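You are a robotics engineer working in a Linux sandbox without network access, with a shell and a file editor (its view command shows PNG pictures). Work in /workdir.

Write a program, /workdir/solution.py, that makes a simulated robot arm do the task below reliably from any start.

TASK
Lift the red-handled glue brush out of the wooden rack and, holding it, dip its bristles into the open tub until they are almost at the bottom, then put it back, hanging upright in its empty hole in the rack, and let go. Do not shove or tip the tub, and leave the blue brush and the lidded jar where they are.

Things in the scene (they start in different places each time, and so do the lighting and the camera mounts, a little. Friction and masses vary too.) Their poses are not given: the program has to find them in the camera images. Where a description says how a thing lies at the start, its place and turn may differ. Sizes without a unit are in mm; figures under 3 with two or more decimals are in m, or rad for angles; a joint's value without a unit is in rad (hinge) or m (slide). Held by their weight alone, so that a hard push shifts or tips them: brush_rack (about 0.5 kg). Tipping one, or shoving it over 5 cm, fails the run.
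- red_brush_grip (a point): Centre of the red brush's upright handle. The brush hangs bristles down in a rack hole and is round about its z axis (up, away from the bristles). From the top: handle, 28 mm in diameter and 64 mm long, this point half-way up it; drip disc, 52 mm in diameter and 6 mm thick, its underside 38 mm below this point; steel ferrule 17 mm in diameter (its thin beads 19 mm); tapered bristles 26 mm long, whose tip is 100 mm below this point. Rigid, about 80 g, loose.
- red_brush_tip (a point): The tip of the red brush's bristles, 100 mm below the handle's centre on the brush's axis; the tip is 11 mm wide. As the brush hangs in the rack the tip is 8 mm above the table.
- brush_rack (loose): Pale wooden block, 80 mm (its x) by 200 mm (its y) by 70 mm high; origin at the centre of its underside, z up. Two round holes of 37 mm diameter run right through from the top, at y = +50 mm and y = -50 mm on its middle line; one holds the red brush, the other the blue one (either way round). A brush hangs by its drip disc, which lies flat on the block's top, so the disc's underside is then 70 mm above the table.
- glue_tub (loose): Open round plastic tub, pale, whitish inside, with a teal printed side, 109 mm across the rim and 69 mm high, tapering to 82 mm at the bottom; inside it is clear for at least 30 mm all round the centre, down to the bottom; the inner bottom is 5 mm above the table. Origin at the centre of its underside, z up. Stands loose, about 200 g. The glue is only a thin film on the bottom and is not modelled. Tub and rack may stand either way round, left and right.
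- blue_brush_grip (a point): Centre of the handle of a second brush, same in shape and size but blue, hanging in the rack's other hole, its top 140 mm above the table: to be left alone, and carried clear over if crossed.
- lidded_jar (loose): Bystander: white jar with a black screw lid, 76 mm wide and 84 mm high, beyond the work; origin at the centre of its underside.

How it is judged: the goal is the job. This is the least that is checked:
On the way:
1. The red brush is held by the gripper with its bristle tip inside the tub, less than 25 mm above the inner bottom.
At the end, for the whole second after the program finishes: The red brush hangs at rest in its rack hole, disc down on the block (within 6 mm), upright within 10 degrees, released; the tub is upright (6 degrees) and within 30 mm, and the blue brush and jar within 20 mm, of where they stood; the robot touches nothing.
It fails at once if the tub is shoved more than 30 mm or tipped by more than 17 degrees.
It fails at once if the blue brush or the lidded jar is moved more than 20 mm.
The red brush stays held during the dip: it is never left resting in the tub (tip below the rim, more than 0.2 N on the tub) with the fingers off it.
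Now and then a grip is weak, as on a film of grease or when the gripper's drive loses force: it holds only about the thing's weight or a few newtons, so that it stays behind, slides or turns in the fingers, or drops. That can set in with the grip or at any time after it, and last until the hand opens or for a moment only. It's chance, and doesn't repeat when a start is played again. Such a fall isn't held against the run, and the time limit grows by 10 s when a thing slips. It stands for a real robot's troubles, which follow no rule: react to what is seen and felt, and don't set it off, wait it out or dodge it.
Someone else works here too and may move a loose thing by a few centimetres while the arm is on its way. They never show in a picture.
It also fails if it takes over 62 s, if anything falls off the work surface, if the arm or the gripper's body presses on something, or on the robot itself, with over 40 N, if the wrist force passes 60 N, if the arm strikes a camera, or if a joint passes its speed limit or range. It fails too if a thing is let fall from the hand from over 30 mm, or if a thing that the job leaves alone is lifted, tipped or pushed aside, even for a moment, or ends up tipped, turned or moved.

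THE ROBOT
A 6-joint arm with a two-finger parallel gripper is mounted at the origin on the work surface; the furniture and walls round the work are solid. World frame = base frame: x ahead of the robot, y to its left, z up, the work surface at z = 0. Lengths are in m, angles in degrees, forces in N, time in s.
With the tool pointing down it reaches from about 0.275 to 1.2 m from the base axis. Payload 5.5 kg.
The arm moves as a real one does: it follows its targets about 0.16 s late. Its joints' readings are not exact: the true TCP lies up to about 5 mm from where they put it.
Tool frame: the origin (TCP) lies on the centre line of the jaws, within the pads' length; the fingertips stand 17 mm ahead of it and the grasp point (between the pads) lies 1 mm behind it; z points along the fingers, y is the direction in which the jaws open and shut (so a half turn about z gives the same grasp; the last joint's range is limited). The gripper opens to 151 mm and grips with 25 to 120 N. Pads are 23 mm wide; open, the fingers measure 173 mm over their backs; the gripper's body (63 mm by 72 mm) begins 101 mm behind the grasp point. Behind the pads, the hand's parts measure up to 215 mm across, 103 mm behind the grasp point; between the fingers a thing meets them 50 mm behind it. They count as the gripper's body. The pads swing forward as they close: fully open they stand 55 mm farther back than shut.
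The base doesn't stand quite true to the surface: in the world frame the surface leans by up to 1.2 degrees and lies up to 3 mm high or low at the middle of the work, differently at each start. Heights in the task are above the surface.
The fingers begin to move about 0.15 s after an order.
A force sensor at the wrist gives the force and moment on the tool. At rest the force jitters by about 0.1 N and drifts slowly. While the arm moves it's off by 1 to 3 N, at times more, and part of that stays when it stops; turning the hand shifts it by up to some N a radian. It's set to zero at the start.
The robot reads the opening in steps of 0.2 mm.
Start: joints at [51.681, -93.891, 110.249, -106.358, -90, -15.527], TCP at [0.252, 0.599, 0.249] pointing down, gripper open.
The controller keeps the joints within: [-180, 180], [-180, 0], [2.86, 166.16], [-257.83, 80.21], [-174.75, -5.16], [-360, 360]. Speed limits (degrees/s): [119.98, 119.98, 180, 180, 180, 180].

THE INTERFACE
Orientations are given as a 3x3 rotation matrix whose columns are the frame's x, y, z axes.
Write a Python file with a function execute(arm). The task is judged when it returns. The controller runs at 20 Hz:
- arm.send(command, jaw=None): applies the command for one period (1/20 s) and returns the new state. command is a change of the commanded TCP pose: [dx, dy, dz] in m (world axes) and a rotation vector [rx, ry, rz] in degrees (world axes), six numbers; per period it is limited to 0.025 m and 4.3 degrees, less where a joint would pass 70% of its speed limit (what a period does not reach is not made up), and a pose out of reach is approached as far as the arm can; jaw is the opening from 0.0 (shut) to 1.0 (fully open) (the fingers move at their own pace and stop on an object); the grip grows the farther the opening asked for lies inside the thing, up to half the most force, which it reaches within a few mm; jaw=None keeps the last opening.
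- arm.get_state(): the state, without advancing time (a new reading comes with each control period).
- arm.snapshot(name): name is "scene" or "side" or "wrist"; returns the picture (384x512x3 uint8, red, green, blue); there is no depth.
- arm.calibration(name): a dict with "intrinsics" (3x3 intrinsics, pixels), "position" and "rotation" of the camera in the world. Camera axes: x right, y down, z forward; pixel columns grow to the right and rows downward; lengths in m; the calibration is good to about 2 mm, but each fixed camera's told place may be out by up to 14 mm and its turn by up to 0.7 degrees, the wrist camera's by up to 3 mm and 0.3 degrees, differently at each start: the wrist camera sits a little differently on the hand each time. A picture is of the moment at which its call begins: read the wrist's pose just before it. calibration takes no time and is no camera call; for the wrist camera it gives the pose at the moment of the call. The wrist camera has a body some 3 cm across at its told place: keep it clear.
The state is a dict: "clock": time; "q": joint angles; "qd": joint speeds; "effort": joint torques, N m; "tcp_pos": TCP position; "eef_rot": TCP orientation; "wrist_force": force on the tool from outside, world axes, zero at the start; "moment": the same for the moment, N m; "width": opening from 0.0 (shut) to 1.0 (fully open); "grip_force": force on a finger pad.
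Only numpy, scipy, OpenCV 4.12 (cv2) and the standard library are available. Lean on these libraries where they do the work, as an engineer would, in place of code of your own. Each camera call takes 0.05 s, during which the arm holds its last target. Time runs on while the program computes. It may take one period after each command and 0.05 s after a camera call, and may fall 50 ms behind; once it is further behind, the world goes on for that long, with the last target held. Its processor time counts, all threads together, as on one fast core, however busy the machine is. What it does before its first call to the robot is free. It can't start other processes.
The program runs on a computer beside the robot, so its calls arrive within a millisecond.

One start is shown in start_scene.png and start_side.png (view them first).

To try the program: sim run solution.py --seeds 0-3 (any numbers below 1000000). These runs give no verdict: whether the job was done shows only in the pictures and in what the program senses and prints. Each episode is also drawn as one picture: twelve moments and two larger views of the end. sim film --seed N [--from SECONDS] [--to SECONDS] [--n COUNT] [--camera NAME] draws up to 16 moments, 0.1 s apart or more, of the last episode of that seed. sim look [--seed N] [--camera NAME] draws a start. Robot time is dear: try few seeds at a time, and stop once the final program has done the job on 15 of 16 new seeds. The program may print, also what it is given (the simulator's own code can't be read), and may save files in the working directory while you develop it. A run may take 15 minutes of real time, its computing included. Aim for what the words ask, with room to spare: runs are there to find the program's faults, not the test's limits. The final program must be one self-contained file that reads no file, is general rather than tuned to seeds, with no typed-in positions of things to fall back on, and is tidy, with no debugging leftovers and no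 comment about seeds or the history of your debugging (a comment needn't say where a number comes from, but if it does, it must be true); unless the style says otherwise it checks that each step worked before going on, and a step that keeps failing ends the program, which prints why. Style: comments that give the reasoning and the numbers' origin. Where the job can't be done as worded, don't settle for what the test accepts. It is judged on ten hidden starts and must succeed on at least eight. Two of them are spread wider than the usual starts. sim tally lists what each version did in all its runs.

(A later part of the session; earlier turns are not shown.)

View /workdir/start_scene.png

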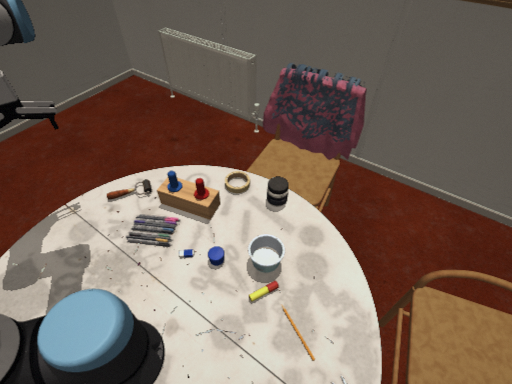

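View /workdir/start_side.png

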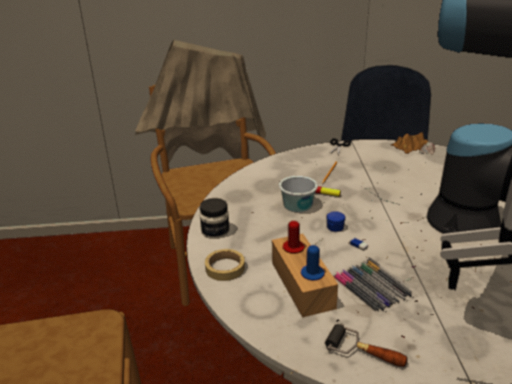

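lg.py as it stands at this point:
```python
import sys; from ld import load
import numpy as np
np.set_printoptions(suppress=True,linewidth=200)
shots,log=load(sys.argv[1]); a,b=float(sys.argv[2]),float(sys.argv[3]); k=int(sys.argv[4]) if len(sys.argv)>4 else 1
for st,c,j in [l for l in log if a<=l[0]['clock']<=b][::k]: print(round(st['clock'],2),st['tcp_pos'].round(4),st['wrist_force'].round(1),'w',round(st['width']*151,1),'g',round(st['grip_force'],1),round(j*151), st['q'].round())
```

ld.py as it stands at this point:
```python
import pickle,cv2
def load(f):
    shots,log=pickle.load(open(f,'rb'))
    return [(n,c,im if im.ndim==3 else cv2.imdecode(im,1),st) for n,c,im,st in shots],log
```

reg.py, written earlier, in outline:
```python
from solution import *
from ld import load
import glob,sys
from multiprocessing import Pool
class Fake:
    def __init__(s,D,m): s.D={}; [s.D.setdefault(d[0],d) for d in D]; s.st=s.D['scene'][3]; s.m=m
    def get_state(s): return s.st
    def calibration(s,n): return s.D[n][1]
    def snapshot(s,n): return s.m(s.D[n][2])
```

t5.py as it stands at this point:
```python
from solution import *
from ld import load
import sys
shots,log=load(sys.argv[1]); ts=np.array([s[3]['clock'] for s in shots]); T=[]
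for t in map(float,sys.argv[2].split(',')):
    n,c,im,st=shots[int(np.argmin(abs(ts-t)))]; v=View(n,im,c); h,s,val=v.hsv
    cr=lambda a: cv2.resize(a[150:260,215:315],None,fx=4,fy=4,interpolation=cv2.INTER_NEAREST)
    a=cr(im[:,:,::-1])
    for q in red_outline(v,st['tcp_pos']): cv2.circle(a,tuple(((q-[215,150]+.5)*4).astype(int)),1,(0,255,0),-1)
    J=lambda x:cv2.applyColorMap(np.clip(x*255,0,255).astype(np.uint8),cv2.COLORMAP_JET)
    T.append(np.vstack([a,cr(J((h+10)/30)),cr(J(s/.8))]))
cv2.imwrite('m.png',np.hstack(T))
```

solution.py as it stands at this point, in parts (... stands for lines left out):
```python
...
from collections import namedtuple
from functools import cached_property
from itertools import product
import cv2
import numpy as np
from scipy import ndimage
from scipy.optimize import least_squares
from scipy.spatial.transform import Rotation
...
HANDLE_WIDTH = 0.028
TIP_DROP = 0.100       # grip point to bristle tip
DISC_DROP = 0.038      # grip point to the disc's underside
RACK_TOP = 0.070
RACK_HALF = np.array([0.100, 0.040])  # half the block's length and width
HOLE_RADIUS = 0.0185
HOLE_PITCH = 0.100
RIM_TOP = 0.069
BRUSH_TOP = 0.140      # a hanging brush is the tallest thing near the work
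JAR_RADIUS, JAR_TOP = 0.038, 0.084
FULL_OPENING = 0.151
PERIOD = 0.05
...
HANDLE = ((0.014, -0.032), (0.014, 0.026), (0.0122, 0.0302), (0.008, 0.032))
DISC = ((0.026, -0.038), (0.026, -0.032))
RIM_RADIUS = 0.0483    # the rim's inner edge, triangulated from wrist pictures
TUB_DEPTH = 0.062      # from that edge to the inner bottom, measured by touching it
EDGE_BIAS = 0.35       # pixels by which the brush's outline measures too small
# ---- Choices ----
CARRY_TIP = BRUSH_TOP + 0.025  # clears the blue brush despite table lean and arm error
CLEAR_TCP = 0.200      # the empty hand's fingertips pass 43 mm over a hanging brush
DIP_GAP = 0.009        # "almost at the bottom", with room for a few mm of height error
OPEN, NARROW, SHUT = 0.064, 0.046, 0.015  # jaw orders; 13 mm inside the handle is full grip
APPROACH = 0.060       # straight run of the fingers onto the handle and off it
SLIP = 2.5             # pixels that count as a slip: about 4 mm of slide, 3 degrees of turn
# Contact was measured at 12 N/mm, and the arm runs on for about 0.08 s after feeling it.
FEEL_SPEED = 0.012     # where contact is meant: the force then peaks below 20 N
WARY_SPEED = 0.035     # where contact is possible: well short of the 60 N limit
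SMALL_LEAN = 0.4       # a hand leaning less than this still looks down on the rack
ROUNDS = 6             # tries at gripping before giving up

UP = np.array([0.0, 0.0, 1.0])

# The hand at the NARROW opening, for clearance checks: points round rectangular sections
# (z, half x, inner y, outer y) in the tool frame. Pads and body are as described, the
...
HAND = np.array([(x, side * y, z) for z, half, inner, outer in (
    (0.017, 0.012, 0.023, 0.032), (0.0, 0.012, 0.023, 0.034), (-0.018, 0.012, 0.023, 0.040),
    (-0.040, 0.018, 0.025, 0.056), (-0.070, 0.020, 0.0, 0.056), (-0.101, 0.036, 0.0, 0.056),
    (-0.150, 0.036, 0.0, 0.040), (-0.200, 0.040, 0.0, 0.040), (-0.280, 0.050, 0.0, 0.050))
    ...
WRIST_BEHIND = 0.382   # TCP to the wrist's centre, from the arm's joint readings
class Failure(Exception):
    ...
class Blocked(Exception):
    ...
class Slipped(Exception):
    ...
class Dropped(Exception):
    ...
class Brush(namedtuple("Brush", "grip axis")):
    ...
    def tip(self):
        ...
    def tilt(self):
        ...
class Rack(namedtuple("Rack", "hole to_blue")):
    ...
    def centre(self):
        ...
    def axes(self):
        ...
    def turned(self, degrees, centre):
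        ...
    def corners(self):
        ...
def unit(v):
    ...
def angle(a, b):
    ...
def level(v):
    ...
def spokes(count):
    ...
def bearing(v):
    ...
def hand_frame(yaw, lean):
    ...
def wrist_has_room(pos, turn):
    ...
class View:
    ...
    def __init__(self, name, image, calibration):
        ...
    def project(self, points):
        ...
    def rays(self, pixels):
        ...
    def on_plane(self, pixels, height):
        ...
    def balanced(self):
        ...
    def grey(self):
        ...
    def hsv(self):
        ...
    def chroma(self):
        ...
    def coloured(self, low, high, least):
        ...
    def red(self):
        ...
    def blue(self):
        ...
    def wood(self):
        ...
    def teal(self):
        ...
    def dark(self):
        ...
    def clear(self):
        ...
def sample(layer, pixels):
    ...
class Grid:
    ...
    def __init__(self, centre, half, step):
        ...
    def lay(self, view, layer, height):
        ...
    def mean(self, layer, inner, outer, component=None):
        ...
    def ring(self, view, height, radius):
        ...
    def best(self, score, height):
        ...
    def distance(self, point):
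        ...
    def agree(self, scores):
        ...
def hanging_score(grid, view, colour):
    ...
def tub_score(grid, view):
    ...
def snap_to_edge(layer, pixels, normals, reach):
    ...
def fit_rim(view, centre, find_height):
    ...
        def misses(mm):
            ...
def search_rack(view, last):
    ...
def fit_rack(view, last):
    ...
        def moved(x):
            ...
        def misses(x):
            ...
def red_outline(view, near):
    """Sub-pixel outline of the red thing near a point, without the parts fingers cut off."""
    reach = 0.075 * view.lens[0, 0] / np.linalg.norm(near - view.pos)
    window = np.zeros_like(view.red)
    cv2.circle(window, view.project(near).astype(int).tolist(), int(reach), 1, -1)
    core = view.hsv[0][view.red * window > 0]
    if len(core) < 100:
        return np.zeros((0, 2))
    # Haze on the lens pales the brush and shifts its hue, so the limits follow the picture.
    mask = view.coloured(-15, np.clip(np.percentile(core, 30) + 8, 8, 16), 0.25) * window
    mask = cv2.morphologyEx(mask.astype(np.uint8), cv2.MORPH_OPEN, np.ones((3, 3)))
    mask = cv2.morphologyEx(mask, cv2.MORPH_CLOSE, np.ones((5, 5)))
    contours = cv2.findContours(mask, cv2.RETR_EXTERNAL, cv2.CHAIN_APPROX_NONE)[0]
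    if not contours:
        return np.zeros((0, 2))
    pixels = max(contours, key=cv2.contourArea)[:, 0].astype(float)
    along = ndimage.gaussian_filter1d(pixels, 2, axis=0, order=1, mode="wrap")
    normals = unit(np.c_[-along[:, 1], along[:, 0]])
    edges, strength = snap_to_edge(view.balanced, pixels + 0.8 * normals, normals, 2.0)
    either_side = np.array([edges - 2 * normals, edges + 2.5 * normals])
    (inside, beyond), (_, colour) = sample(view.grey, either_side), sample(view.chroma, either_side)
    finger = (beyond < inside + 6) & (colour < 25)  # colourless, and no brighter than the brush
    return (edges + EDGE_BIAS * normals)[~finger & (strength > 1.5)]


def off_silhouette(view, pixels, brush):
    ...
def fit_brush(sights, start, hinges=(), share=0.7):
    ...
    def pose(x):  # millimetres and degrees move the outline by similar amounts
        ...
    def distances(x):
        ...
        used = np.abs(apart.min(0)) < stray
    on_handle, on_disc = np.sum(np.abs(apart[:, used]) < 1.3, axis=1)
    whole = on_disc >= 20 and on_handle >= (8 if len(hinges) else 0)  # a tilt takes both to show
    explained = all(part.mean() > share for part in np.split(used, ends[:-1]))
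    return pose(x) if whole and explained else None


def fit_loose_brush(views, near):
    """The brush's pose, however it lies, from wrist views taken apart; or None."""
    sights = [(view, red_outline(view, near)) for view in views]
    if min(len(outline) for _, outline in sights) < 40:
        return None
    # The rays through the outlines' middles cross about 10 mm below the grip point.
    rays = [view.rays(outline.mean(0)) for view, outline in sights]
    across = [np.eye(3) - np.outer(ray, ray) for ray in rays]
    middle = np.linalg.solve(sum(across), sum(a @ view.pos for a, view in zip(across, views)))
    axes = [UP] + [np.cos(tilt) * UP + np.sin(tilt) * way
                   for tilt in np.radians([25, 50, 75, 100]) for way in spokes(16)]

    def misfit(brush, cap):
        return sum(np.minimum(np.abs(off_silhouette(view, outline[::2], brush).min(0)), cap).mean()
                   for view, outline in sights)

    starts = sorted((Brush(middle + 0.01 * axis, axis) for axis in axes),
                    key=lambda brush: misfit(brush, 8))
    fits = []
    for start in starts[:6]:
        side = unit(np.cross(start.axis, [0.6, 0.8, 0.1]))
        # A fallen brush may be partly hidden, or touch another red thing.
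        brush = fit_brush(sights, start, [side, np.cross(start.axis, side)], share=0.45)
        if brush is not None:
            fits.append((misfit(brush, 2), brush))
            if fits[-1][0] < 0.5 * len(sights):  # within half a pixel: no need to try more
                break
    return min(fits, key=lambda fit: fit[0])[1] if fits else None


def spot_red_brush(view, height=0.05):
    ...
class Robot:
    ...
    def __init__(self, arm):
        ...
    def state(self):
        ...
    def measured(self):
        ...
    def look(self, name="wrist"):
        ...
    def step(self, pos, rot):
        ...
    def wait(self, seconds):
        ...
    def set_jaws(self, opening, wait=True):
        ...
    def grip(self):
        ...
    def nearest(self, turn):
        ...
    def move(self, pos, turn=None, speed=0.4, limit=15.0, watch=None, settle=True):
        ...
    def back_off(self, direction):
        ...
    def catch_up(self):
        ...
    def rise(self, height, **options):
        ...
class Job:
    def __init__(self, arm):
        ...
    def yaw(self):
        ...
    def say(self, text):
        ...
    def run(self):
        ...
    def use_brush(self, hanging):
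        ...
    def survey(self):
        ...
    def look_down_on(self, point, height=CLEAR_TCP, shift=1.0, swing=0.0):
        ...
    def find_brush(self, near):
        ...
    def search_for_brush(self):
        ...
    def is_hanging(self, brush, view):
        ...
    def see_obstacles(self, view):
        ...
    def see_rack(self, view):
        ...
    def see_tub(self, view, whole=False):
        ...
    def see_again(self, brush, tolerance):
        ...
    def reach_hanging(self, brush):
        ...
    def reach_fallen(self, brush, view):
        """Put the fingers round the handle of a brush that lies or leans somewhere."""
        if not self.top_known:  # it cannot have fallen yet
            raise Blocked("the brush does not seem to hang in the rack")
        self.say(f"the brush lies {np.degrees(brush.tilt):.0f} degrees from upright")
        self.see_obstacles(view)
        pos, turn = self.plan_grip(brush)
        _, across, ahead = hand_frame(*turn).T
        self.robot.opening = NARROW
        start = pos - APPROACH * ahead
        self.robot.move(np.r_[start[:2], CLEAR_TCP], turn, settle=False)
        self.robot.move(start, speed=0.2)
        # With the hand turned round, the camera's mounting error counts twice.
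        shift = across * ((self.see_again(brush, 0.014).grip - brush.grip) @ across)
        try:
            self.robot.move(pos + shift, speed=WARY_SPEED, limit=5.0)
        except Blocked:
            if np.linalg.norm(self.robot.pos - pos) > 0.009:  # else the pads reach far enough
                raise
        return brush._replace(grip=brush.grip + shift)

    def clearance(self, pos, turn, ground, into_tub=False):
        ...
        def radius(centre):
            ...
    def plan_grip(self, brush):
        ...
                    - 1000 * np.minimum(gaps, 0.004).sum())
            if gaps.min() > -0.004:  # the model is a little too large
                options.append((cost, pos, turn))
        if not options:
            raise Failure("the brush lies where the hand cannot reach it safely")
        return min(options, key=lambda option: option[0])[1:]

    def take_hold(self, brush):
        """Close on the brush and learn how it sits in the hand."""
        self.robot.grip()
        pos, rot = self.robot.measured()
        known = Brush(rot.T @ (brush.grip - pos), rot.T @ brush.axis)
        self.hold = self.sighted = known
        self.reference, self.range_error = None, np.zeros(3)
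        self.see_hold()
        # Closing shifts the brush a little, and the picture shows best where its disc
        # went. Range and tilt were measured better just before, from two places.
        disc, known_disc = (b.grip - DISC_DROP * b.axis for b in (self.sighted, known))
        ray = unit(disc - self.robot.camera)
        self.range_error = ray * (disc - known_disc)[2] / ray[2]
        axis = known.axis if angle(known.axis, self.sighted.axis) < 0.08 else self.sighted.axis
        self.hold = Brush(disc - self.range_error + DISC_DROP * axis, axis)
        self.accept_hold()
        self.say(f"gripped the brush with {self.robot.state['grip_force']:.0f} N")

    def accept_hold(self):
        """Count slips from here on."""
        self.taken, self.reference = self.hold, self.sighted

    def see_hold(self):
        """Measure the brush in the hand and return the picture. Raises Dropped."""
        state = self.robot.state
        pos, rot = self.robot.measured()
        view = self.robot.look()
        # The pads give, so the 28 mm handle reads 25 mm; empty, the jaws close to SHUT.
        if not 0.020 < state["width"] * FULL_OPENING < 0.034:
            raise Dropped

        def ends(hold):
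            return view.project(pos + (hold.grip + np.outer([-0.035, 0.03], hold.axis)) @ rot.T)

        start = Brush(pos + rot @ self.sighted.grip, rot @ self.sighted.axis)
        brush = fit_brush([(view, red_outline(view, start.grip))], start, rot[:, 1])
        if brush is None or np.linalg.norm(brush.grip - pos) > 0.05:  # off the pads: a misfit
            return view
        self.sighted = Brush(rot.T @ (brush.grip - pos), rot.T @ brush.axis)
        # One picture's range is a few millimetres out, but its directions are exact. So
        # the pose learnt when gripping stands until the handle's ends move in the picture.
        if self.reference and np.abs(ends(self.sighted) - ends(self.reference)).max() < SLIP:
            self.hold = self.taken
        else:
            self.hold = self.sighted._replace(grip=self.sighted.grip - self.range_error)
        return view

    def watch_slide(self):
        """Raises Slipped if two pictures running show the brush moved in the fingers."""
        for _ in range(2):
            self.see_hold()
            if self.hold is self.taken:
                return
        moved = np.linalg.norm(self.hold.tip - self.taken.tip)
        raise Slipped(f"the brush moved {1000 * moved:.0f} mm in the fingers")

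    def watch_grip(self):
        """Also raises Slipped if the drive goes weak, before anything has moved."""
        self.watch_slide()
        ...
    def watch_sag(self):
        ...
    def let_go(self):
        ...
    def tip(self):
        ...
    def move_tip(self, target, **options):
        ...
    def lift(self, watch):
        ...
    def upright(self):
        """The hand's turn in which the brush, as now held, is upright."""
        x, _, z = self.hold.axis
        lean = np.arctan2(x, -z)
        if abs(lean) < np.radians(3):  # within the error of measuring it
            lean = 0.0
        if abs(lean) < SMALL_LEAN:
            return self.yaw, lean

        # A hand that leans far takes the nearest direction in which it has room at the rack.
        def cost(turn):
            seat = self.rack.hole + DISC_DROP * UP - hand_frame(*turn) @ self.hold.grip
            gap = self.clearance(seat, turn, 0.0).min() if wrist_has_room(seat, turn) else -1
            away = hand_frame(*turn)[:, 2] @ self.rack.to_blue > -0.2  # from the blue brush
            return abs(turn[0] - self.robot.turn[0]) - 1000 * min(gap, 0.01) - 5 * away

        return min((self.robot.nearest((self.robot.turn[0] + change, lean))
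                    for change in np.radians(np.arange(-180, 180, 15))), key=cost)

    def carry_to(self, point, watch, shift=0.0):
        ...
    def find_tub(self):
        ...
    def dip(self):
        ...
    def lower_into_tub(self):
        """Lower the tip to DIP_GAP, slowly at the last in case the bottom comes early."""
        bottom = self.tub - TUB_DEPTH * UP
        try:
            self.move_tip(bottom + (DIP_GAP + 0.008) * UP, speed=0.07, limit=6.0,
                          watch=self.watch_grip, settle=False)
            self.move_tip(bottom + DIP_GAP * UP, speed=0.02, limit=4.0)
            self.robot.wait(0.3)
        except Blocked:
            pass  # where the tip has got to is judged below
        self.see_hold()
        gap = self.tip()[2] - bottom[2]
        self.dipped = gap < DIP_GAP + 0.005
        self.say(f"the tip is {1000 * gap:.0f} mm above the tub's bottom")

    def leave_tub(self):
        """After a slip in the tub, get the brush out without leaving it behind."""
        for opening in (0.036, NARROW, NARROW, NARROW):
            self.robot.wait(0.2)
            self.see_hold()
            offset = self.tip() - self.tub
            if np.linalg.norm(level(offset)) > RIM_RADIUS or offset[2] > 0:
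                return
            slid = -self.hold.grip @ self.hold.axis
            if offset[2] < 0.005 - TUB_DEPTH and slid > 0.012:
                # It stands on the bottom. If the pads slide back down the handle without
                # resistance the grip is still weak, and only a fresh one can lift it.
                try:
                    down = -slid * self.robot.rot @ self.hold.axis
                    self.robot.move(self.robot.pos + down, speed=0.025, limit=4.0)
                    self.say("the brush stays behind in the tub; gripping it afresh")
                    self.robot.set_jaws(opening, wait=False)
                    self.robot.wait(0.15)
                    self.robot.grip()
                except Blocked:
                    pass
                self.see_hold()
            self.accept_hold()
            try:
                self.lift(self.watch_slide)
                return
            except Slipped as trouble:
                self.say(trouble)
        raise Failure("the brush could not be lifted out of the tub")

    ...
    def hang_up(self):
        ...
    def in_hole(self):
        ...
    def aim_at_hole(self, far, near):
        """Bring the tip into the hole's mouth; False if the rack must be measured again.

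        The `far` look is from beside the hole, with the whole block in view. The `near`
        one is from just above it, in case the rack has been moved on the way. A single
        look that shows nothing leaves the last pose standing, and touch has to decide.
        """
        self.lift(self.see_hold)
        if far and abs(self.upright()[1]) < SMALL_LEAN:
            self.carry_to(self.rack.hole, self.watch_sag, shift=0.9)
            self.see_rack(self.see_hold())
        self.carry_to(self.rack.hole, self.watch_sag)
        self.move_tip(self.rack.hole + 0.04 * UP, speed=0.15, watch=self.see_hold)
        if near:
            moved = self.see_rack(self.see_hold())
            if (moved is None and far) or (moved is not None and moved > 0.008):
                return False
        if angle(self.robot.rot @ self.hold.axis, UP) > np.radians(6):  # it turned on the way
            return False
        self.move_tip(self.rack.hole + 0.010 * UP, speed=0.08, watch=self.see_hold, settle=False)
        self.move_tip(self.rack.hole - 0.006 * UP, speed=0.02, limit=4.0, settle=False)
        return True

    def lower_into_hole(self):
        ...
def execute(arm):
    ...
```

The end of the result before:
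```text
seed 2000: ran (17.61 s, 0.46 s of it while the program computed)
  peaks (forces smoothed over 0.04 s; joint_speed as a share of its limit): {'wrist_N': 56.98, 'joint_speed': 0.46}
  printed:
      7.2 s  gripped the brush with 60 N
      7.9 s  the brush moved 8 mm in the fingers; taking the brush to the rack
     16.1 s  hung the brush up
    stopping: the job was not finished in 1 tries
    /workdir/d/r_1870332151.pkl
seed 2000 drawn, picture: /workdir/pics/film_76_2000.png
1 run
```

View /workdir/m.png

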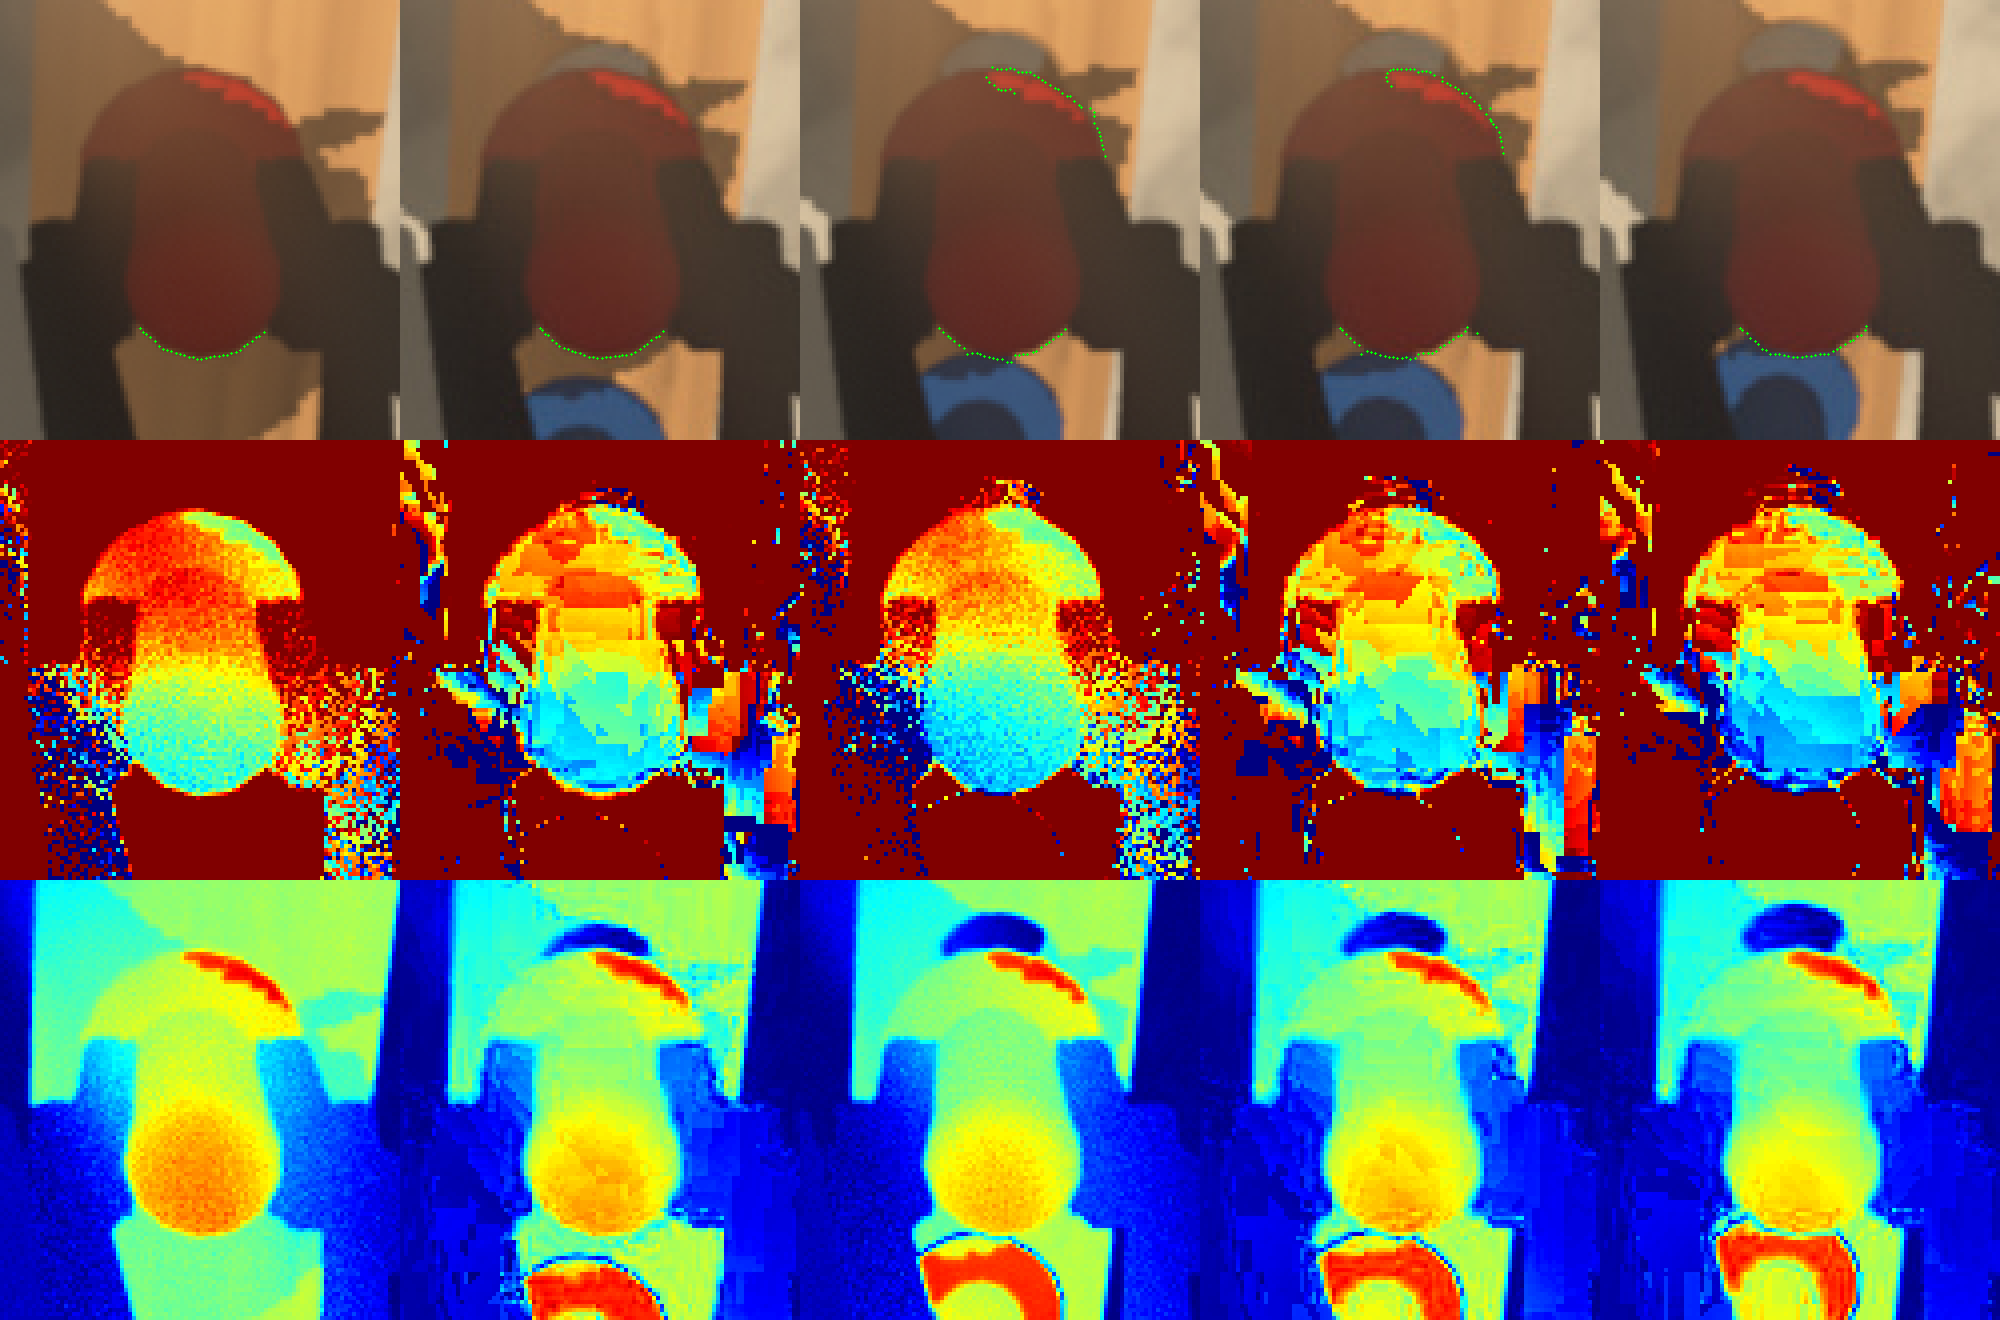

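```bash
cd /workdir; python3 lg.py $(cat A) 13.6 15.6 | cut -c1-70
```

```text
13.63 [ 0.5032 -0.1552  0.1479] [ 0.3 -0.2 -0.8] w 24.9 g 60.1 15 [ -3
13.68 [ 0.5032 -0.1552  0.1462] [ 0.2 -0.1 -0.9] w 24.9 g 60.1 15 [ -3
13.73 [ 0.5032 -0.1552  0.1445] [ 0.8 -0.4 -1. ] w 24.9 g 60.1 15 [ -3
13.78 [ 0.5032 -0.1552  0.1428] [ 1.1 -0.2 -0.7] w 24.9 g 60.1 15 [ -3
13.83 [ 0.5032 -0.1552  0.1411] [ 0.1 -0.6 -0.5] w 24.9 g 60.1 15 [ -3
13.88 [ 0.5032 -0.1552  0.1394] [ 0.3 -0.2 -0.7] w 24.9 g 60.1 15 [ -3
13.93 [ 0.5032 -0.1552  0.1377] [ 0.9 -0.3 -0.9] w 24.9 g 60.1 15 [ -3
13.98 [ 0.5032 -0.1552  0.136 ] [ 0.7 -0.9 -0.6] w 24.9 g 60.1 15 [ -3
14.03 [ 0.5032 -0.1552  0.1343] [ 0.4 -0.3 -0.6] w 24.9 g 60.1 15 [ -3
14.08 [ 0.5032 -0.1552  0.1326] [ 1.1 -0.3  0. ] w 24.9 g 60.1 15 [ -3
14.13 [ 0.5032 -0.1552  0.1309] [ 1.  -0.3 -0.3] w 24.9 g 60.1 15 [ -3
14.18 [ 0.5032 -0.1552  0.1292] [ 0.8 -0.2 -0.4] w 24.9 g 60.1 15 [ -3
14.23 [ 0.5032 -0.1552  0.1275] [ 0.8 -0.1 -0.5] w 24.9 g 60.1 15 [ -3
14.28 [ 0.5032 -0.1552  0.1258] [ 0.5 -0.4 -0.3] w 24.9 g 60.1 15 [ -3
14.33 [ 0.5032 -0.1552  0.1241] [ 0.6 -0.6 -0.3] w 24.9 g 60.1 15 [ -3
14.38 [ 0.5032 -0.1552  0.1224] [ 0.6 -0.7 -0. ] w 24.9 g 60.1 15 [ -3
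14.43 [ 0.5032 -0.1552  0.1207] [ 1.2 -0.9 -0.4] w 24.9 g 60.1 15 [ -3
14.48 [ 0.5032 -0.1552  0.119 ] [ 0.5 -0.  -0.5] w 24.9 g 60.1 15 [ -3
14.53 [ 0.5032 -0.1552  0.1173] [ 0.5 -0.4 -0.4] w 24.9 g 60.1 15 [ -3
14.58 [ 0.5032 -0.1552  0.1156] [ 0.7 -0.8 -0.8] w 24.9 g 60.1 15 [ -3
14.63 [ 0.5032 -0.1552  0.1139] [ 0.3 -0.4 -0.4] w 24.9 g 60.1 15 [ -3
14.68 [ 0.504  -0.1557  0.1132] [-8.7  6.9 44.2] w 24.9 g 65.5 15 [ -3
14.73 [ 0.505  -0.1564  0.113 ] [-12.   10.3  64.8] w 24.9 g 68.1 15 [
14.78 [ 0.5055 -0.1567  0.1133] [-5.4  5.4 36.7] w 24.9 g 64.8 15 [ -3
14.83 [ 0.5053 -0.1565  0.1136] [ 3.2 -1.3  9.7] w 24.9 g 61.2 15 [ -3
14.88 [ 0.5048 -0.1563  0.1137] [ 1.7 -1.   5. ] w 24.9 g 60.7 15 [ -3
14.93 [ 0.5045 -0.1561  0.1137] [ 1.2 -0.8  2.4] w 24.9 g 60.4 15 [ -3
15.03 [ 0.5042 -0.1559  0.1138] [ 1.2 -0.6  0.9] w 24.9 g 60.3 46 [ -3
15.08 [ 0.5041 -0.1558  0.1138] [ 1.1 -0.3  0.7] w 24.9 g 60.2 46 [ -3
15.13 [ 0.5041 -0.1558  0.1138] [ 1.1 -0.4  0.6] w 24.9 g 60.2 46 [ -3
15.18 [ 0.504  -0.1557  0.1137] [ 0.9 -0.3  0.3] w 31.4 g 0.0 46 [ -36
15.23 [ 0.504  -0.1557  0.1137] [ 0.8 -0.3  0.4] w 39.3 g 0.0 46 [ -36
15.28 [ 0.504  -0.1557  0.1137] [ 0.8 -0.3  0.2] w 45.5 g 0.0 46 [ -36
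15.33 [ 0.504  -0.1557  0.1137] [ 0.8 -0.3  0.1] w 45.9 g 0.0 46 [ -36
15.38 [ 0.504  -0.1557  0.1137] [ 0.7 -0.3  0.1] w 45.9 g 0.0 46 [ -36
15.43 [ 0.504  -0.1557  0.1137] [ 0.9 -0.2  0.2] w 45.9 g 0.0 46 [ -36
15.48 [ 0.504  -0.1557  0.1138] [ 0.7 -0.2  0.1] w 45.9 g 0.0 46 [ -36
15.53 [ 0.504  -0.1557  0.114 ] [ 0.7 -0.3 -0.1] w 45.9 g 0.0 46 [ -36
15.58 [ 0.5039 -0.1557  0.1146] [ 0.4 -0.8 -0.4] w 45.9 g 0.0 46 [ -36
```

```bash
cd /workdir; python3 - <<'E'
exec(open('ed.py').read())
cut("# Contact was measured","SMALL_LEAN",'''# Running into something firm was measured to peak at 1.9 N per mm/s, guard and all.
FEEL_SPEED = 0.010     # where contact is meant: under 20 N
WARY_SPEED = 0.020     # where contact is possible: under 40 N, against a limit of 60 N
''')
rep("self.move_tip(bottom + DIP_GAP * UP, speed=0.02, limit=4.0)","self.move_tip(bottom + DIP_GAP * UP, speed=WARY_SPEED, limit=4.0)")
rep("- 0.006 * UP, speed=0.02, limit=4.0, settle=False)","- 0.006 * UP, speed=WARY_SPEED, limit=4.0, settle=False)")
rep("self.robot.pos + down, speed=0.025, limit=4.0)","self.robot.pos + down, speed=WARY_SPEED, limit=4.0)")
rep("            self.robot.move(pos + shift, speed=WARY_SPEED, limit=5.0)","            self.robot.move((start + pos) / 2 + shift, speed=0.06, limit=5.0, settle=False)\n            self.robot.move(pos + shift, speed=WARY_SPEED, limit=5.0)")
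cut("    reach = 0.075 * view.lens","    if not contours:",'''    reach = 0.075 * view.lens[0, 0] / np.linalg.norm(near - view.pos)
    window = np.zeros_like(view.red)
    cv2.circle(window, view.project(near).astype(int).tolist(), int(reach), 1, -1)
    hues = view.hsv[0][view.red * window > 0]
    if len(hues) < 100:
        return np.zeros((0, 2))
    # A smudge on the lens can turn shaded red as brown as the carpet, but only gradually.
    # So mark what is surely brush and surely not, and flood the rest up to real edges.
    brush = view.coloured(-15, max(np.percentile(hues, 30) + 4, 5), 0.3) * window
    other = 1 - view.coloured(-25, 21, 0.2) * window
    brush, other = (cv2.erode(mark, np.ones((3, 3))) for mark in (brush, other))
    regions = cv2.watershed(view.image, (2 * brush + other).astype(np.int32))
    mask = cv2.morphologyEx((regions == 2).astype(np.uint8), cv2.MORPH_CLOSE, np.ones((5, 5)))
    contours = cv2.findContours(mask, cv2.RETR_EXTERNAL, cv2.CHAIN_APPROX_NONE)[0]
''')
cut("    def take_hold","    def watch_slide",'''    def take_hold(self, brush):
        """Close on the brush and learn how it sits in the hand."""
        self.robot.grip()
        pos, rot = self.robot.measured()
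        self.hold = self.sighted = Brush(rot.T @ (brush.grip - pos), rot.T @ brush.axis)
        self.taken, self.reference = self.hold, None
        self.see_hold()
        self.say(f"gripped the brush with {self.robot.state['grip_force']:.0f} N")

    def learn_hold(self):
        """Merge the first picture of the held brush with its pose before the jaws closed.

        Closing shifts the brush a little, and the picture shows best where its disc went.
        Range and tilt were measured better beforehand, from two places; one picture was
        found to be up to 5 mm and 3 degrees out in those. More than that is real movement.
        """
        disc, known = (brush.grip - DISC_DROP * brush.axis for brush in (self.sighted, self.hold))
        ray = unit(disc - self.robot.camera)
        self.range_error = ray * np.clip((disc - known)[2] / ray[2], -0.006, 0.006)
        turned = angle(self.hold.axis, self.sighted.axis) > np.radians(4.5)
        axis = self.sighted.axis if turned else self.hold.axis
        self.hold = Brush(disc - self.range_error + DISC_DROP * axis, axis)
        self.accept_hold()

    def accept_hold(self):
        """Count slips from here on."""
        self.taken, self.reference = self.hold, self.sighted

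    def see_hold(self):
        """Measure the brush in the hand and return the picture. Raises Dropped."""
        state = self.robot.state
        pos, rot = self.robot.measured()
        view = self.robot.look()
        # The pads give, so the 28 mm handle reads 25 mm; empty, the jaws close to SHUT.
        if not 0.020 < state["width"] * FULL_OPENING < 0.034:
            raise Dropped

        def in_world(hold):
            return Brush(pos + rot @ hold.grip, rot @ hold.axis)

        outline = red_outline(view, in_world(self.sighted).grip)
        brush = fit_brush([(view, outline)], in_world(self.sighted), rot[:, 1])
        if brush is None or np.linalg.norm(brush.grip - pos) > 0.05:  # off the pads: a misfit
            return view
        self.sighted = Brush(rot.T @ (brush.grip - pos), rot.T @ brush.axis)
        if self.reference is None:
            self.learn_hold()
        elif has_moved(view, outline, in_world(self.reference), brush):
            self.hold = self.sighted._replace(grip=self.sighted.grip - self.range_error)
        else:
            self.hold = self.taken
        return view

''')
rep('''def fit_loose_brush(''','''def has_moved(view, outline, before, now):
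    """Does the picture really show the brush in another pose than before?

    One picture's range is a few millimetres out, but its directions are exact: the
    handle's ends must have moved in the picture. And as a scrap of outline fits many
    poses, the old pose must explain clearly less of it than the new one.
    """
    ends = [view.project(b.grip + np.outer([-0.035, 0.03], b.axis)) for b in (before, now)]
    old, new = (np.sum(np.abs(off_silhouette(view, outline, b).min(0)) < 1.3)
                for b in (before, now))
    return np.abs(ends[0] - ends[1]).max() > SLIP and old < 0.7 * new


def fit_loose_brush(''')
save()
E
cat > reg2.py <<'E'
from solution import *
import solution as S
from ld import load
import glob,sys,time
from multiprocessing import Pool
from reg import Fake
np.set_printoptions(precision=1,suppress=True,linewidth=220)
yy,xx=np.mgrid[:384,:512]
def smudge(cx,cy,a):
    w=(a*np.exp(-((xx-cx)**2+(yy-cy)**2)/2/55**2))[...,None].astype(np.float32)
    def m(im):
        lin=(im/np.float32(255))**2.2; bl=cv2.resize(cv2.GaussianBlur(cv2.resize(lin,(128,96),interpolation=cv2.INTER_AREA),(0,0),8),(512,384))
        return (255*(lin*(1-w)+w*bl)**(1/2.2)).astype(np.uint8)
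    return m
MODS={'raw':lambda im:im,'sm1':smudge(255,180,.22),'sm2':smudge(280,110,.3)}
fb=S.fit_brush; cnt=[0,0]
def f2(*a,**k):
    r=fb(*a,**k); cnt[r is None]+=1; return r
S.fit_brush=f2
def one(f):
    D,log=load(f); out=[]; W=[d for d in D if d[0]=='wrist']
    for name,m in MODS.items():
        arm=Fake(D,lambda im:im); j=Job(arm); j.say=lambda t:0; arm.m=m; arm.send=lambda *a:0; j.robot.camera=np.array([.0844,-.0096,-.2059])
        V=lambda d:View(d[0],m(d[2]),d[1]); v=[V(d) for d in W[:2]]; sp=spot_red_brush(v[0],.108); b=None if sp is None else fit_loose_brush(v,sp)
        if b is None or not j.is_hanging(b,v[0]): out.append(f'{name} NOBRUSH {sp}'); continue
        b=Brush(b.grip,UP); ag=''
        for d in W[2:4]:
            arm.D['wrist']=d; arm.st=d[3]
            try: j.see_again(b,.006)
            except Blocked: ag+='!AGAIN'
        H=[]
        for d in W:
            if d[3]['grip_force']>3: H.append(d)
            elif H: break
        arm.D['wrist']=H[0]; arm.st=H[0][3]; j.take_hold(b); cnt[:]=0,0; mv=0
        for d in H[::2]:
            arm.D['wrist']=d; arm.st=d[3]; j.see_hold(); mv+=j.hold is not j.taken
        out.append(f'{name} z{b.grip[2]*1000:.1f}{ag} tip{j.taken.tip*1000} moved {mv} none {cnt[1]}/{sum(cnt)}')
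    return f[4:14],' | '.join(out)
if __name__=='__main__':
    fs=[f for f in sorted(glob.glob('d/r_*')) if f[4:8] not in('4830','4892','4907','7886','8043','9510','7784','9572')]
    for r in Pool(4).imap(one,fs): print(*r)
E
python3 reg2.py; python3 t5.py $(cat A) 7.3,7.9,8.1,8.25,8.5
```

View /workdir/m.png

```text
1162175603 raw z107.9 tip[ -1.1  -0.4 100.5] moved 0 none 1/127 | sm1 z108.4 tip[-1.  -0.4 99.9] moved 0 none 0/127 | sm2 z109.0 tip[-0.7 -0.4 99.3] moved 0 none 1/127
1870332151 raw z112.8 tip[ -1.4  -1.1 101. ] moved 0 none 0/27 | sm1 z113.8!AGAIN tip[ -1.   -1.1 100. ] moved 1 none 1/27 | sm2 z113.0 tip[ -1.3  -1.1 100.7] moved 1 none 0/27
5926686526 raw z111.6 tip[ -0.8  -0.  100.6] moved 0 none 0/66 | sm1 z114.2 tip[ 0.1 -0.1 97.9] moved 0 none 0/66 | sm2 z114.3 tip[ 0.2 -0.1 97.8] moved 0 none 0/66
5929358440 raw z108.3 tip[ -1.   -3.1 101. ] moved 0 none 0/81 | sm1 z109.0 tip[ -0.8  -3.1 100.4] moved 0 none 29/81 | sm2 NOBRUSH None
5939562912 raw z109.3 tip[ -0.5  -1.2 100.7] moved 0 none 0/65 | sm1 z110.2 tip[-0.1 -1.2 99.8] moved 0 none 0/65 | sm2 z110.5 tip[ 0.  -1.2 99.5] moved 0 none 0/65
6051621089 raw z107.8 tip[ -1.3  -2.9 100.5] moved 0 none 0/65 | sm1 z109.0 tip[-0.9 -2.9 99.4] moved 0 none 0/65 | sm2 z109.4 tip[-0.7 -2.9 99. ] moved 0 none 0/65
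6092125739 raw z110.2 tip[ -1.2   0.4 101.6] moved 0 none 4/45 | sm1 z111.3 tip[ -0.9   0.4 100.5] moved 0 none 16/45 | sm2 z111.5 tip[ -0.7   0.4 100.2] moved 0 none 6/45
6122317745 raw z106.1 tip[ -0.8  -1.5 100.5] moved 1 none 0/3 | sm1 z106.0 tip[ -0.8  -1.5 100.6] moved 1 none 0/3 | sm2 z106.4 tip[ -0.6  -1.5 100.2] moved 1 none 0/3
6133320330 raw z100.4 tip[-0.7  0.9 99.8] moved 0 none 1/74 | sm1 z101.3 tip[-0.5  0.9 98.9] moved 0 none 1/74 | sm2 z101.8 tip[-0.3  0.9 98.4] moved 0 none 1/74
6164086303 raw z109.1 tip[-1.1 -0.7 99.8] moved 0 none 0/67 | sm1 z109.8 tip[-0.7 -0.8 99.1] moved 0 none 0/67 | sm2 z110.3 tip[-0.6 -0.7 98.6] moved 0 none 0/67
8238982408 raw z110.0 tip[ -1.3  -0.4 100.2] moved 0 none 0/61 | sm1 z109.9 tip[-1.2 -0.5 99.9] moved 0 none 0/61 | sm2 z110.0 tip[ -1.3  -0.4 100.2] moved 0 none 0/61
8251798725 raw z110.1 tip[ -0.8   0.2 100.9] moved 0 none 0/66 | sm1 z110.6 tip[ -0.6   0.2 100.4] moved 0 none 1/66 | sm2 z111.6 tip[-0.3  0.2 99.4] moved 0 none 0/66
8252398482 raw z106.6 tip[ -1.7  -0.4 100.5] moved 0 none 0/72 | sm1 z107.4 tip[-1.4 -0.4 99.7] moved 0 none 5/72 | sm2 z108.2 tip[-1.2 -0.4 98.9] moved 0 none 0/72
8272425033 raw z105.5 tip[ -1.   -0.2 100.1] moved 0 none 0/68 | sm1 z106.1 tip[-0.8 -0.3 99.5] moved 0 none 0/68 | sm2 z107.8 tip[-0.2 -0.3 97.9] moved 0 none 0/68
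8355585677 raw z106.3 tip[ -0.8  -3.  100.4] moved 0 none 0/60 | sm1 z107.0 tip[-0.6 -3.  99.7] moved 0 none 0/60 | sm2 z107.7 tip[-0.2 -3.1 99. ] moved 0 none 0/60
8376869928 raw z106.6 tip[ -1.    1.8 100.5] moved 0 none 0/62 | sm1 z107.1 tip[ -0.8   1.8 100. ] moved 0 none 0/62 | sm2 z108.1 tip[-0.4  1.8 99. ] moved 0 none 0/62
8380966036 raw z106.2 tip[ -1.5  -3.1 101.1] moved 0 none 0/66 | sm1 z107.2 tip[ -1.2  -3.1 100.1] moved 0 none 0/66 | sm2 z108.1 tip[-0.8 -3.1 99.2] moved 0 none 0/66
8392795868 raw z105.3 tip[ -1.1  -1.4 100.2] moved 0 none 0/64 | sm1 z106.5 tip[-0.7 -1.5 98.9] moved 0 none 0/64 | sm2 z107.0 tip[-0.4 -1.5 98.5] moved 0 none 0/64
8479782722 raw z109.7 tip[ -2.   -1.6 100.7] moved 0 none 0/77 | sm1 z110.8 tip[-1.7 -1.7 99. ] moved 0 none 0/77 | sm2 z111.4 tip[-1.8 -1.7 99. ] moved 0 none 0/77
8505035657 raw z106.0 tip[ -0.5   2.4 101.4] moved 0 none 0/66 | sm1 z107.8 tip[ 0.2  2.4 99.6] moved 0 none 0/66 | sm2 z108.7 tip[ 0.3  2.3 98.7] moved 0 none 1/66
8515522178 raw z105.6 tip[-1.3 -0.4 99.3] moved 0 none 0/62 | sm1 z105.6 tip[-1.4 -0.3 99.3] moved 0 none 0/62 | sm2 z106.1 tip[-1.2 -0.4 98.8] moved 0 none 0/62
8564703675 raw z101.6 tip[ -2.3  -0.6 100.2] moved 0 none 0/99 | sm1 z103.4 tip[-1.8 -0.6 99. ] moved 0 none 10/99 | sm2 z103.9 tip[-1.9 -0.6 99.5] moved 0 none 1/99
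9138415415 raw z108.8 tip[ -1.4  -1.1 101.2] moved 0 none 0/2 | sm1 z110.0 tip[ -1.   -1.1 100. ] moved 0 none 0/2 | sm2 z110.6 tip[-0.8 -1.1 99.5] moved 0 none 0/2
9699982025 raw z107.9 tip[-1.1 -1.1 96.8] moved 0 none 0/2 | sm1 z108.4 tip[-0.8 -1.1 96.5] moved 0 none 0/2 | sm2 z107.6 tip[-1.1 -1.  97.6] moved 0 none 0/2
```

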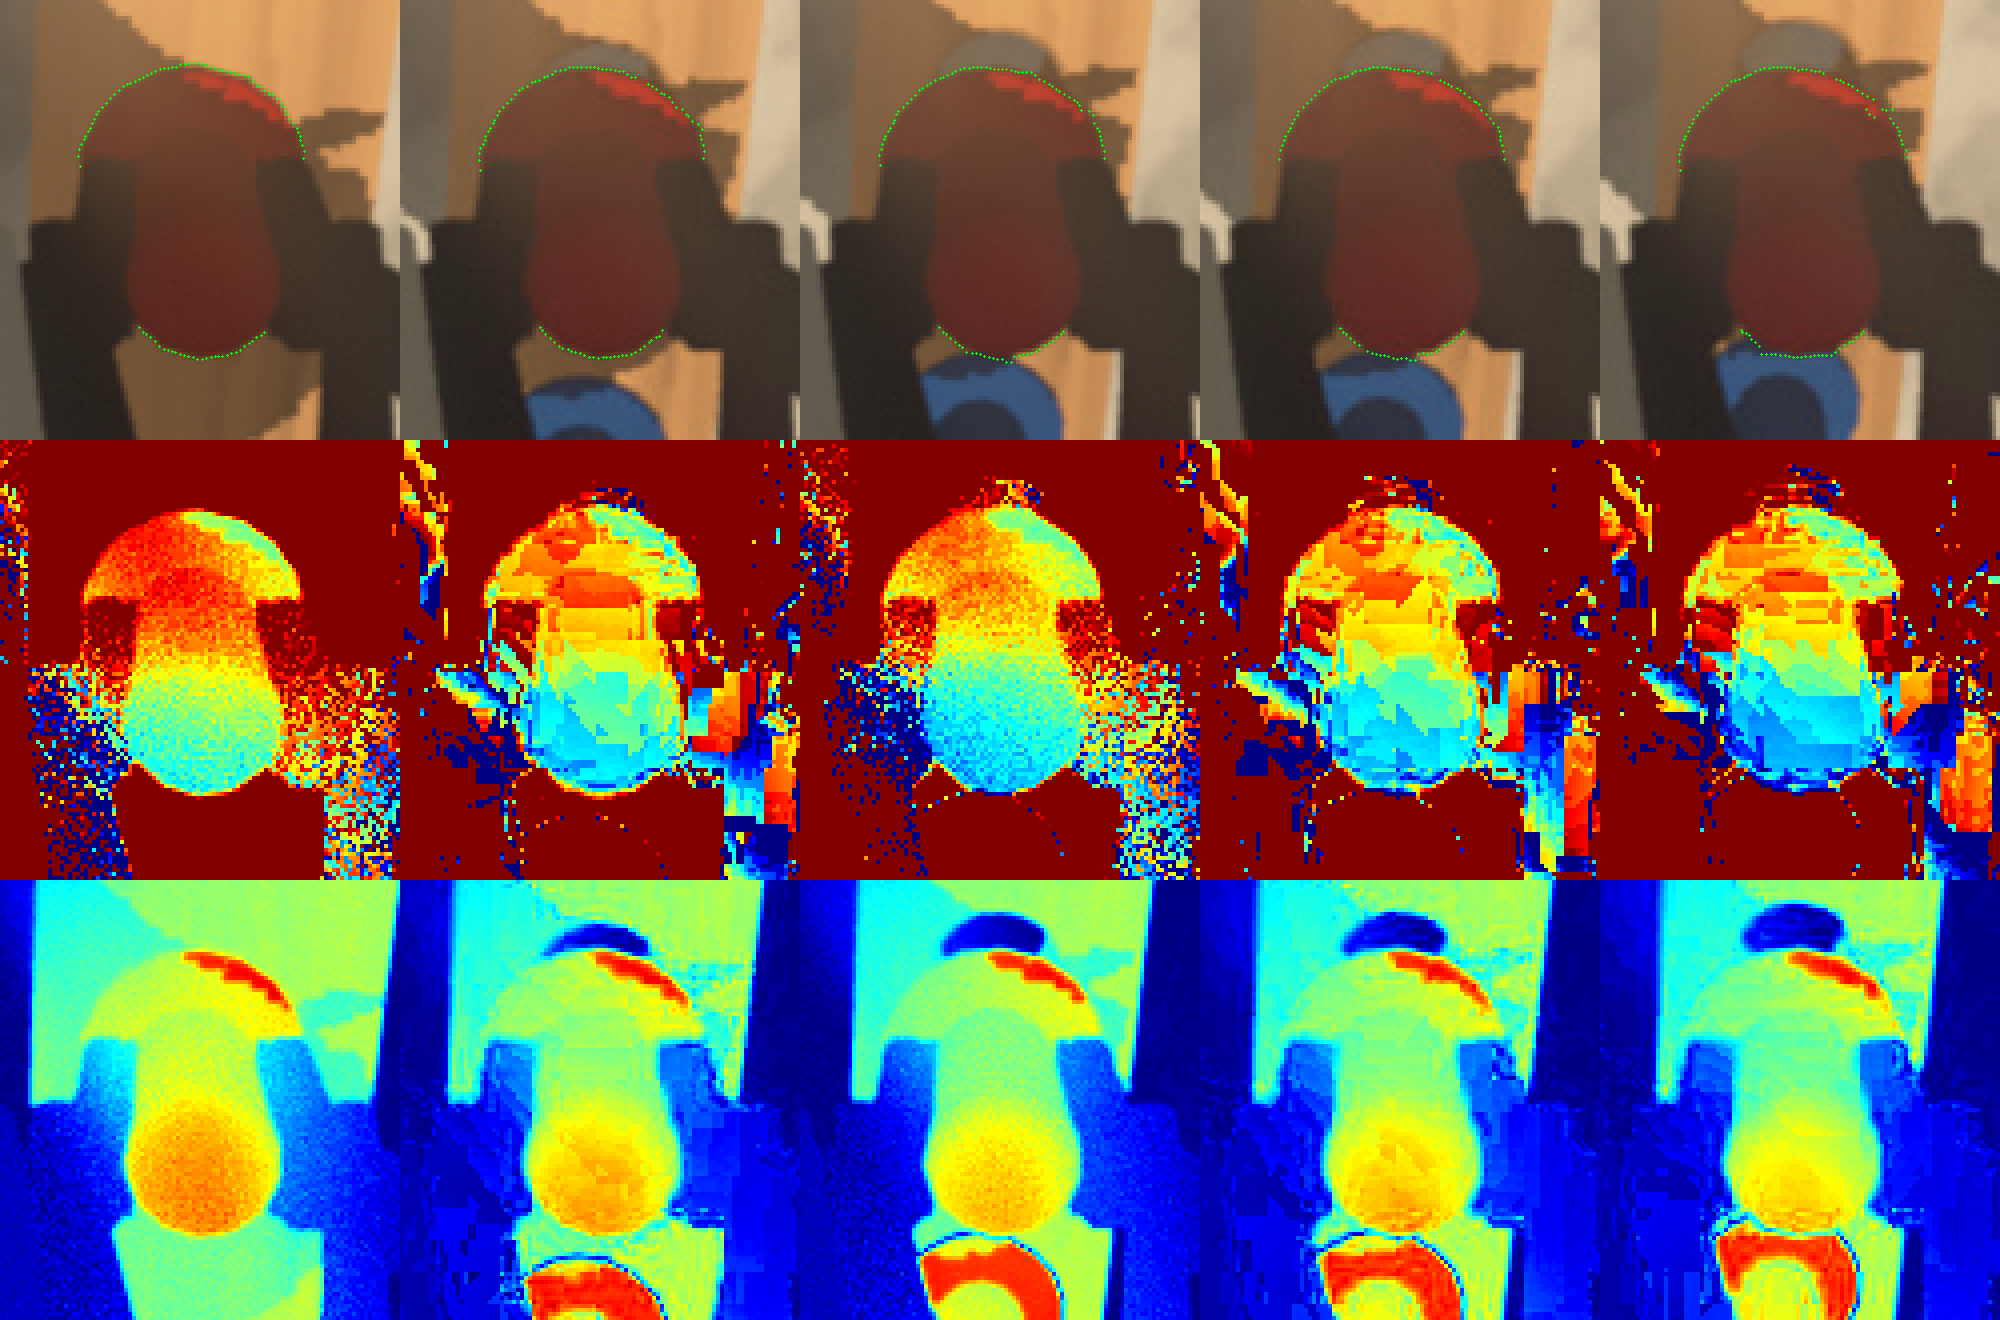

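```bash
cd /workdir; cat > t11.py <<'E'
from solution import *
from ld import load
from reg2 import smudge
def dc(v,k):
    B=cv2.blur(v.balanced,(71,71))+1; t=(v.balanced/B).min(2,keepdims=True); J=v.balanced-k*t*B
    h,s,val=cv2.split(cv2.cvtColor(J,cv2.COLOR_RGB2HSV)); return np.where(h>300,h-360,h),s*val
at=lambda f,t:min(load(f)[0],key=lambda d:abs(d[3]['clock']-t))
I=lambda im:im
S=[(at('d/r_1870332151.pkl',7.3),I),(at('d/r_957292427.pkl',3.5),I),(at('d/r_957292427.pkl',6.8),I),(at('d/r_5929358440.pkl',3.3),I),(at('d/r_5929358440.pkl',3.3),smudge(280,110,.3)),(at('d/r_1162175603.pkl',20.6),I),(at('d/r_8564703675.pkl',10.8),I),(at('d/r_6092125739.pkl',10.35),I)]
T=[]
for d,m in S:
    v=View(d[0],m(d[2]),d[1]); h,c=dc(v,.75); o=cv2.applyColorMap(np.clip((h+10)*255/30,0,255).astype(np.uint8),cv2.COLORMAP_JET); o[(c<14)|(h<-20)|(h>60)|(v.coloured(-25,21,.2)<1)]=0; T.append(o)
T[0][:15]=cv2.applyColorMap(np.tile(np.linspace(0,255,512).astype(np.uint8),(15,1)),cv2.COLORMAP_JET)
cv2.imwrite('m.png',np.vstack([np.hstack(T[:4]),np.hstack(T[4:])]))
E
python3 t11.py
```

View /workdir/m.png

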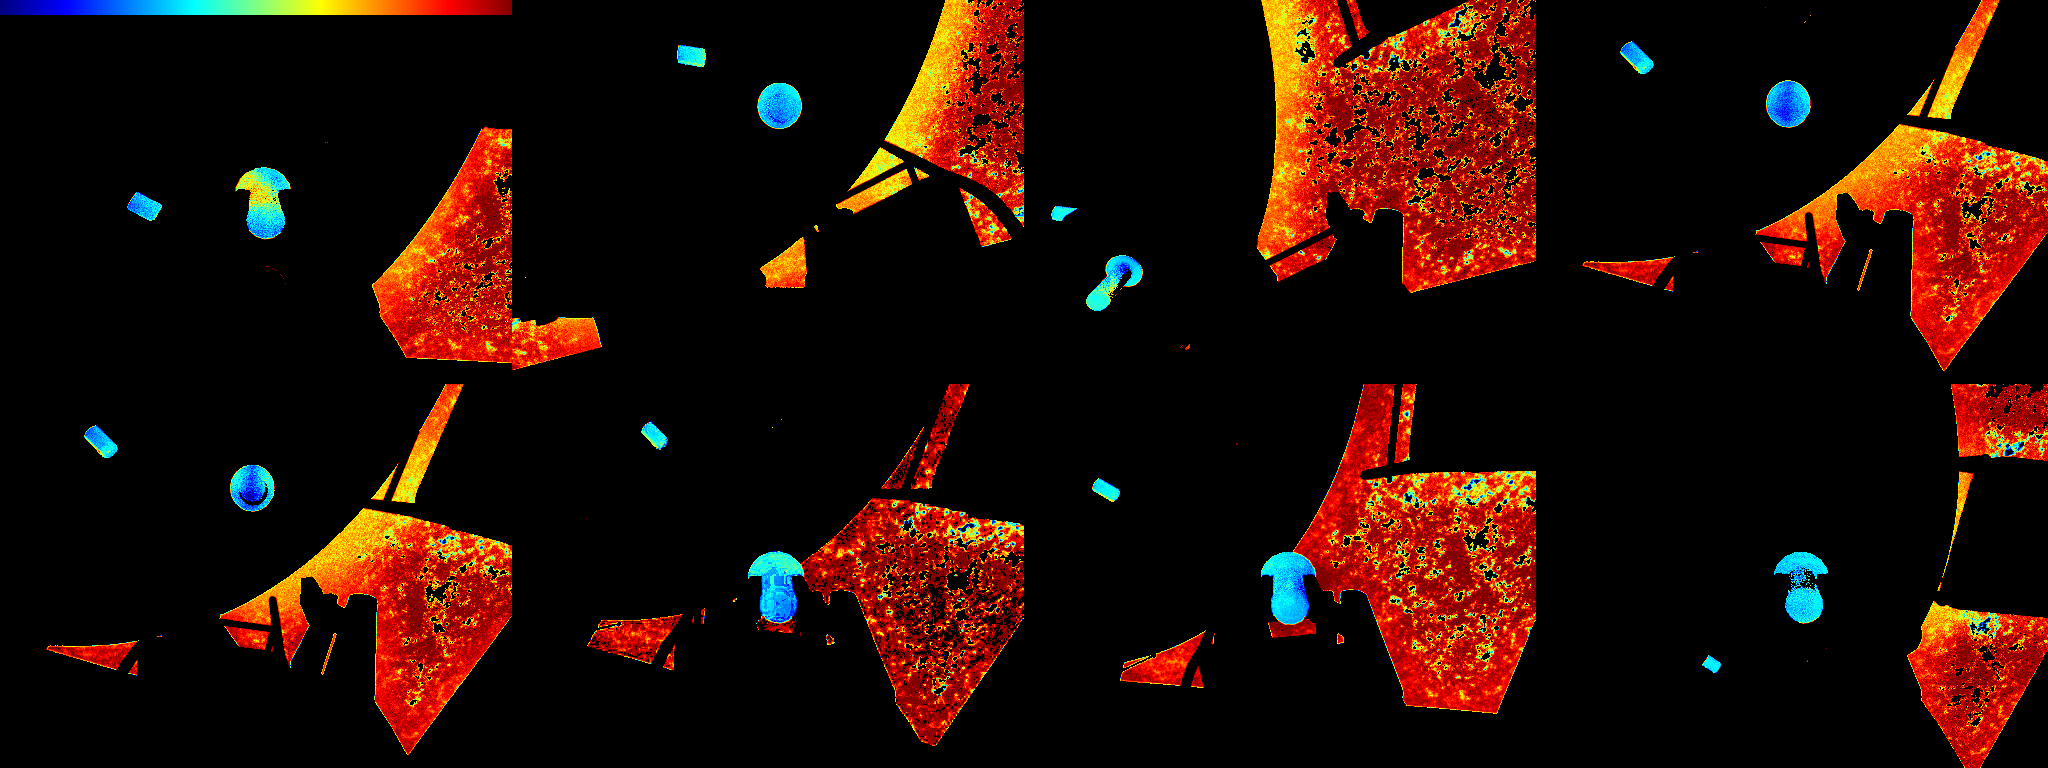

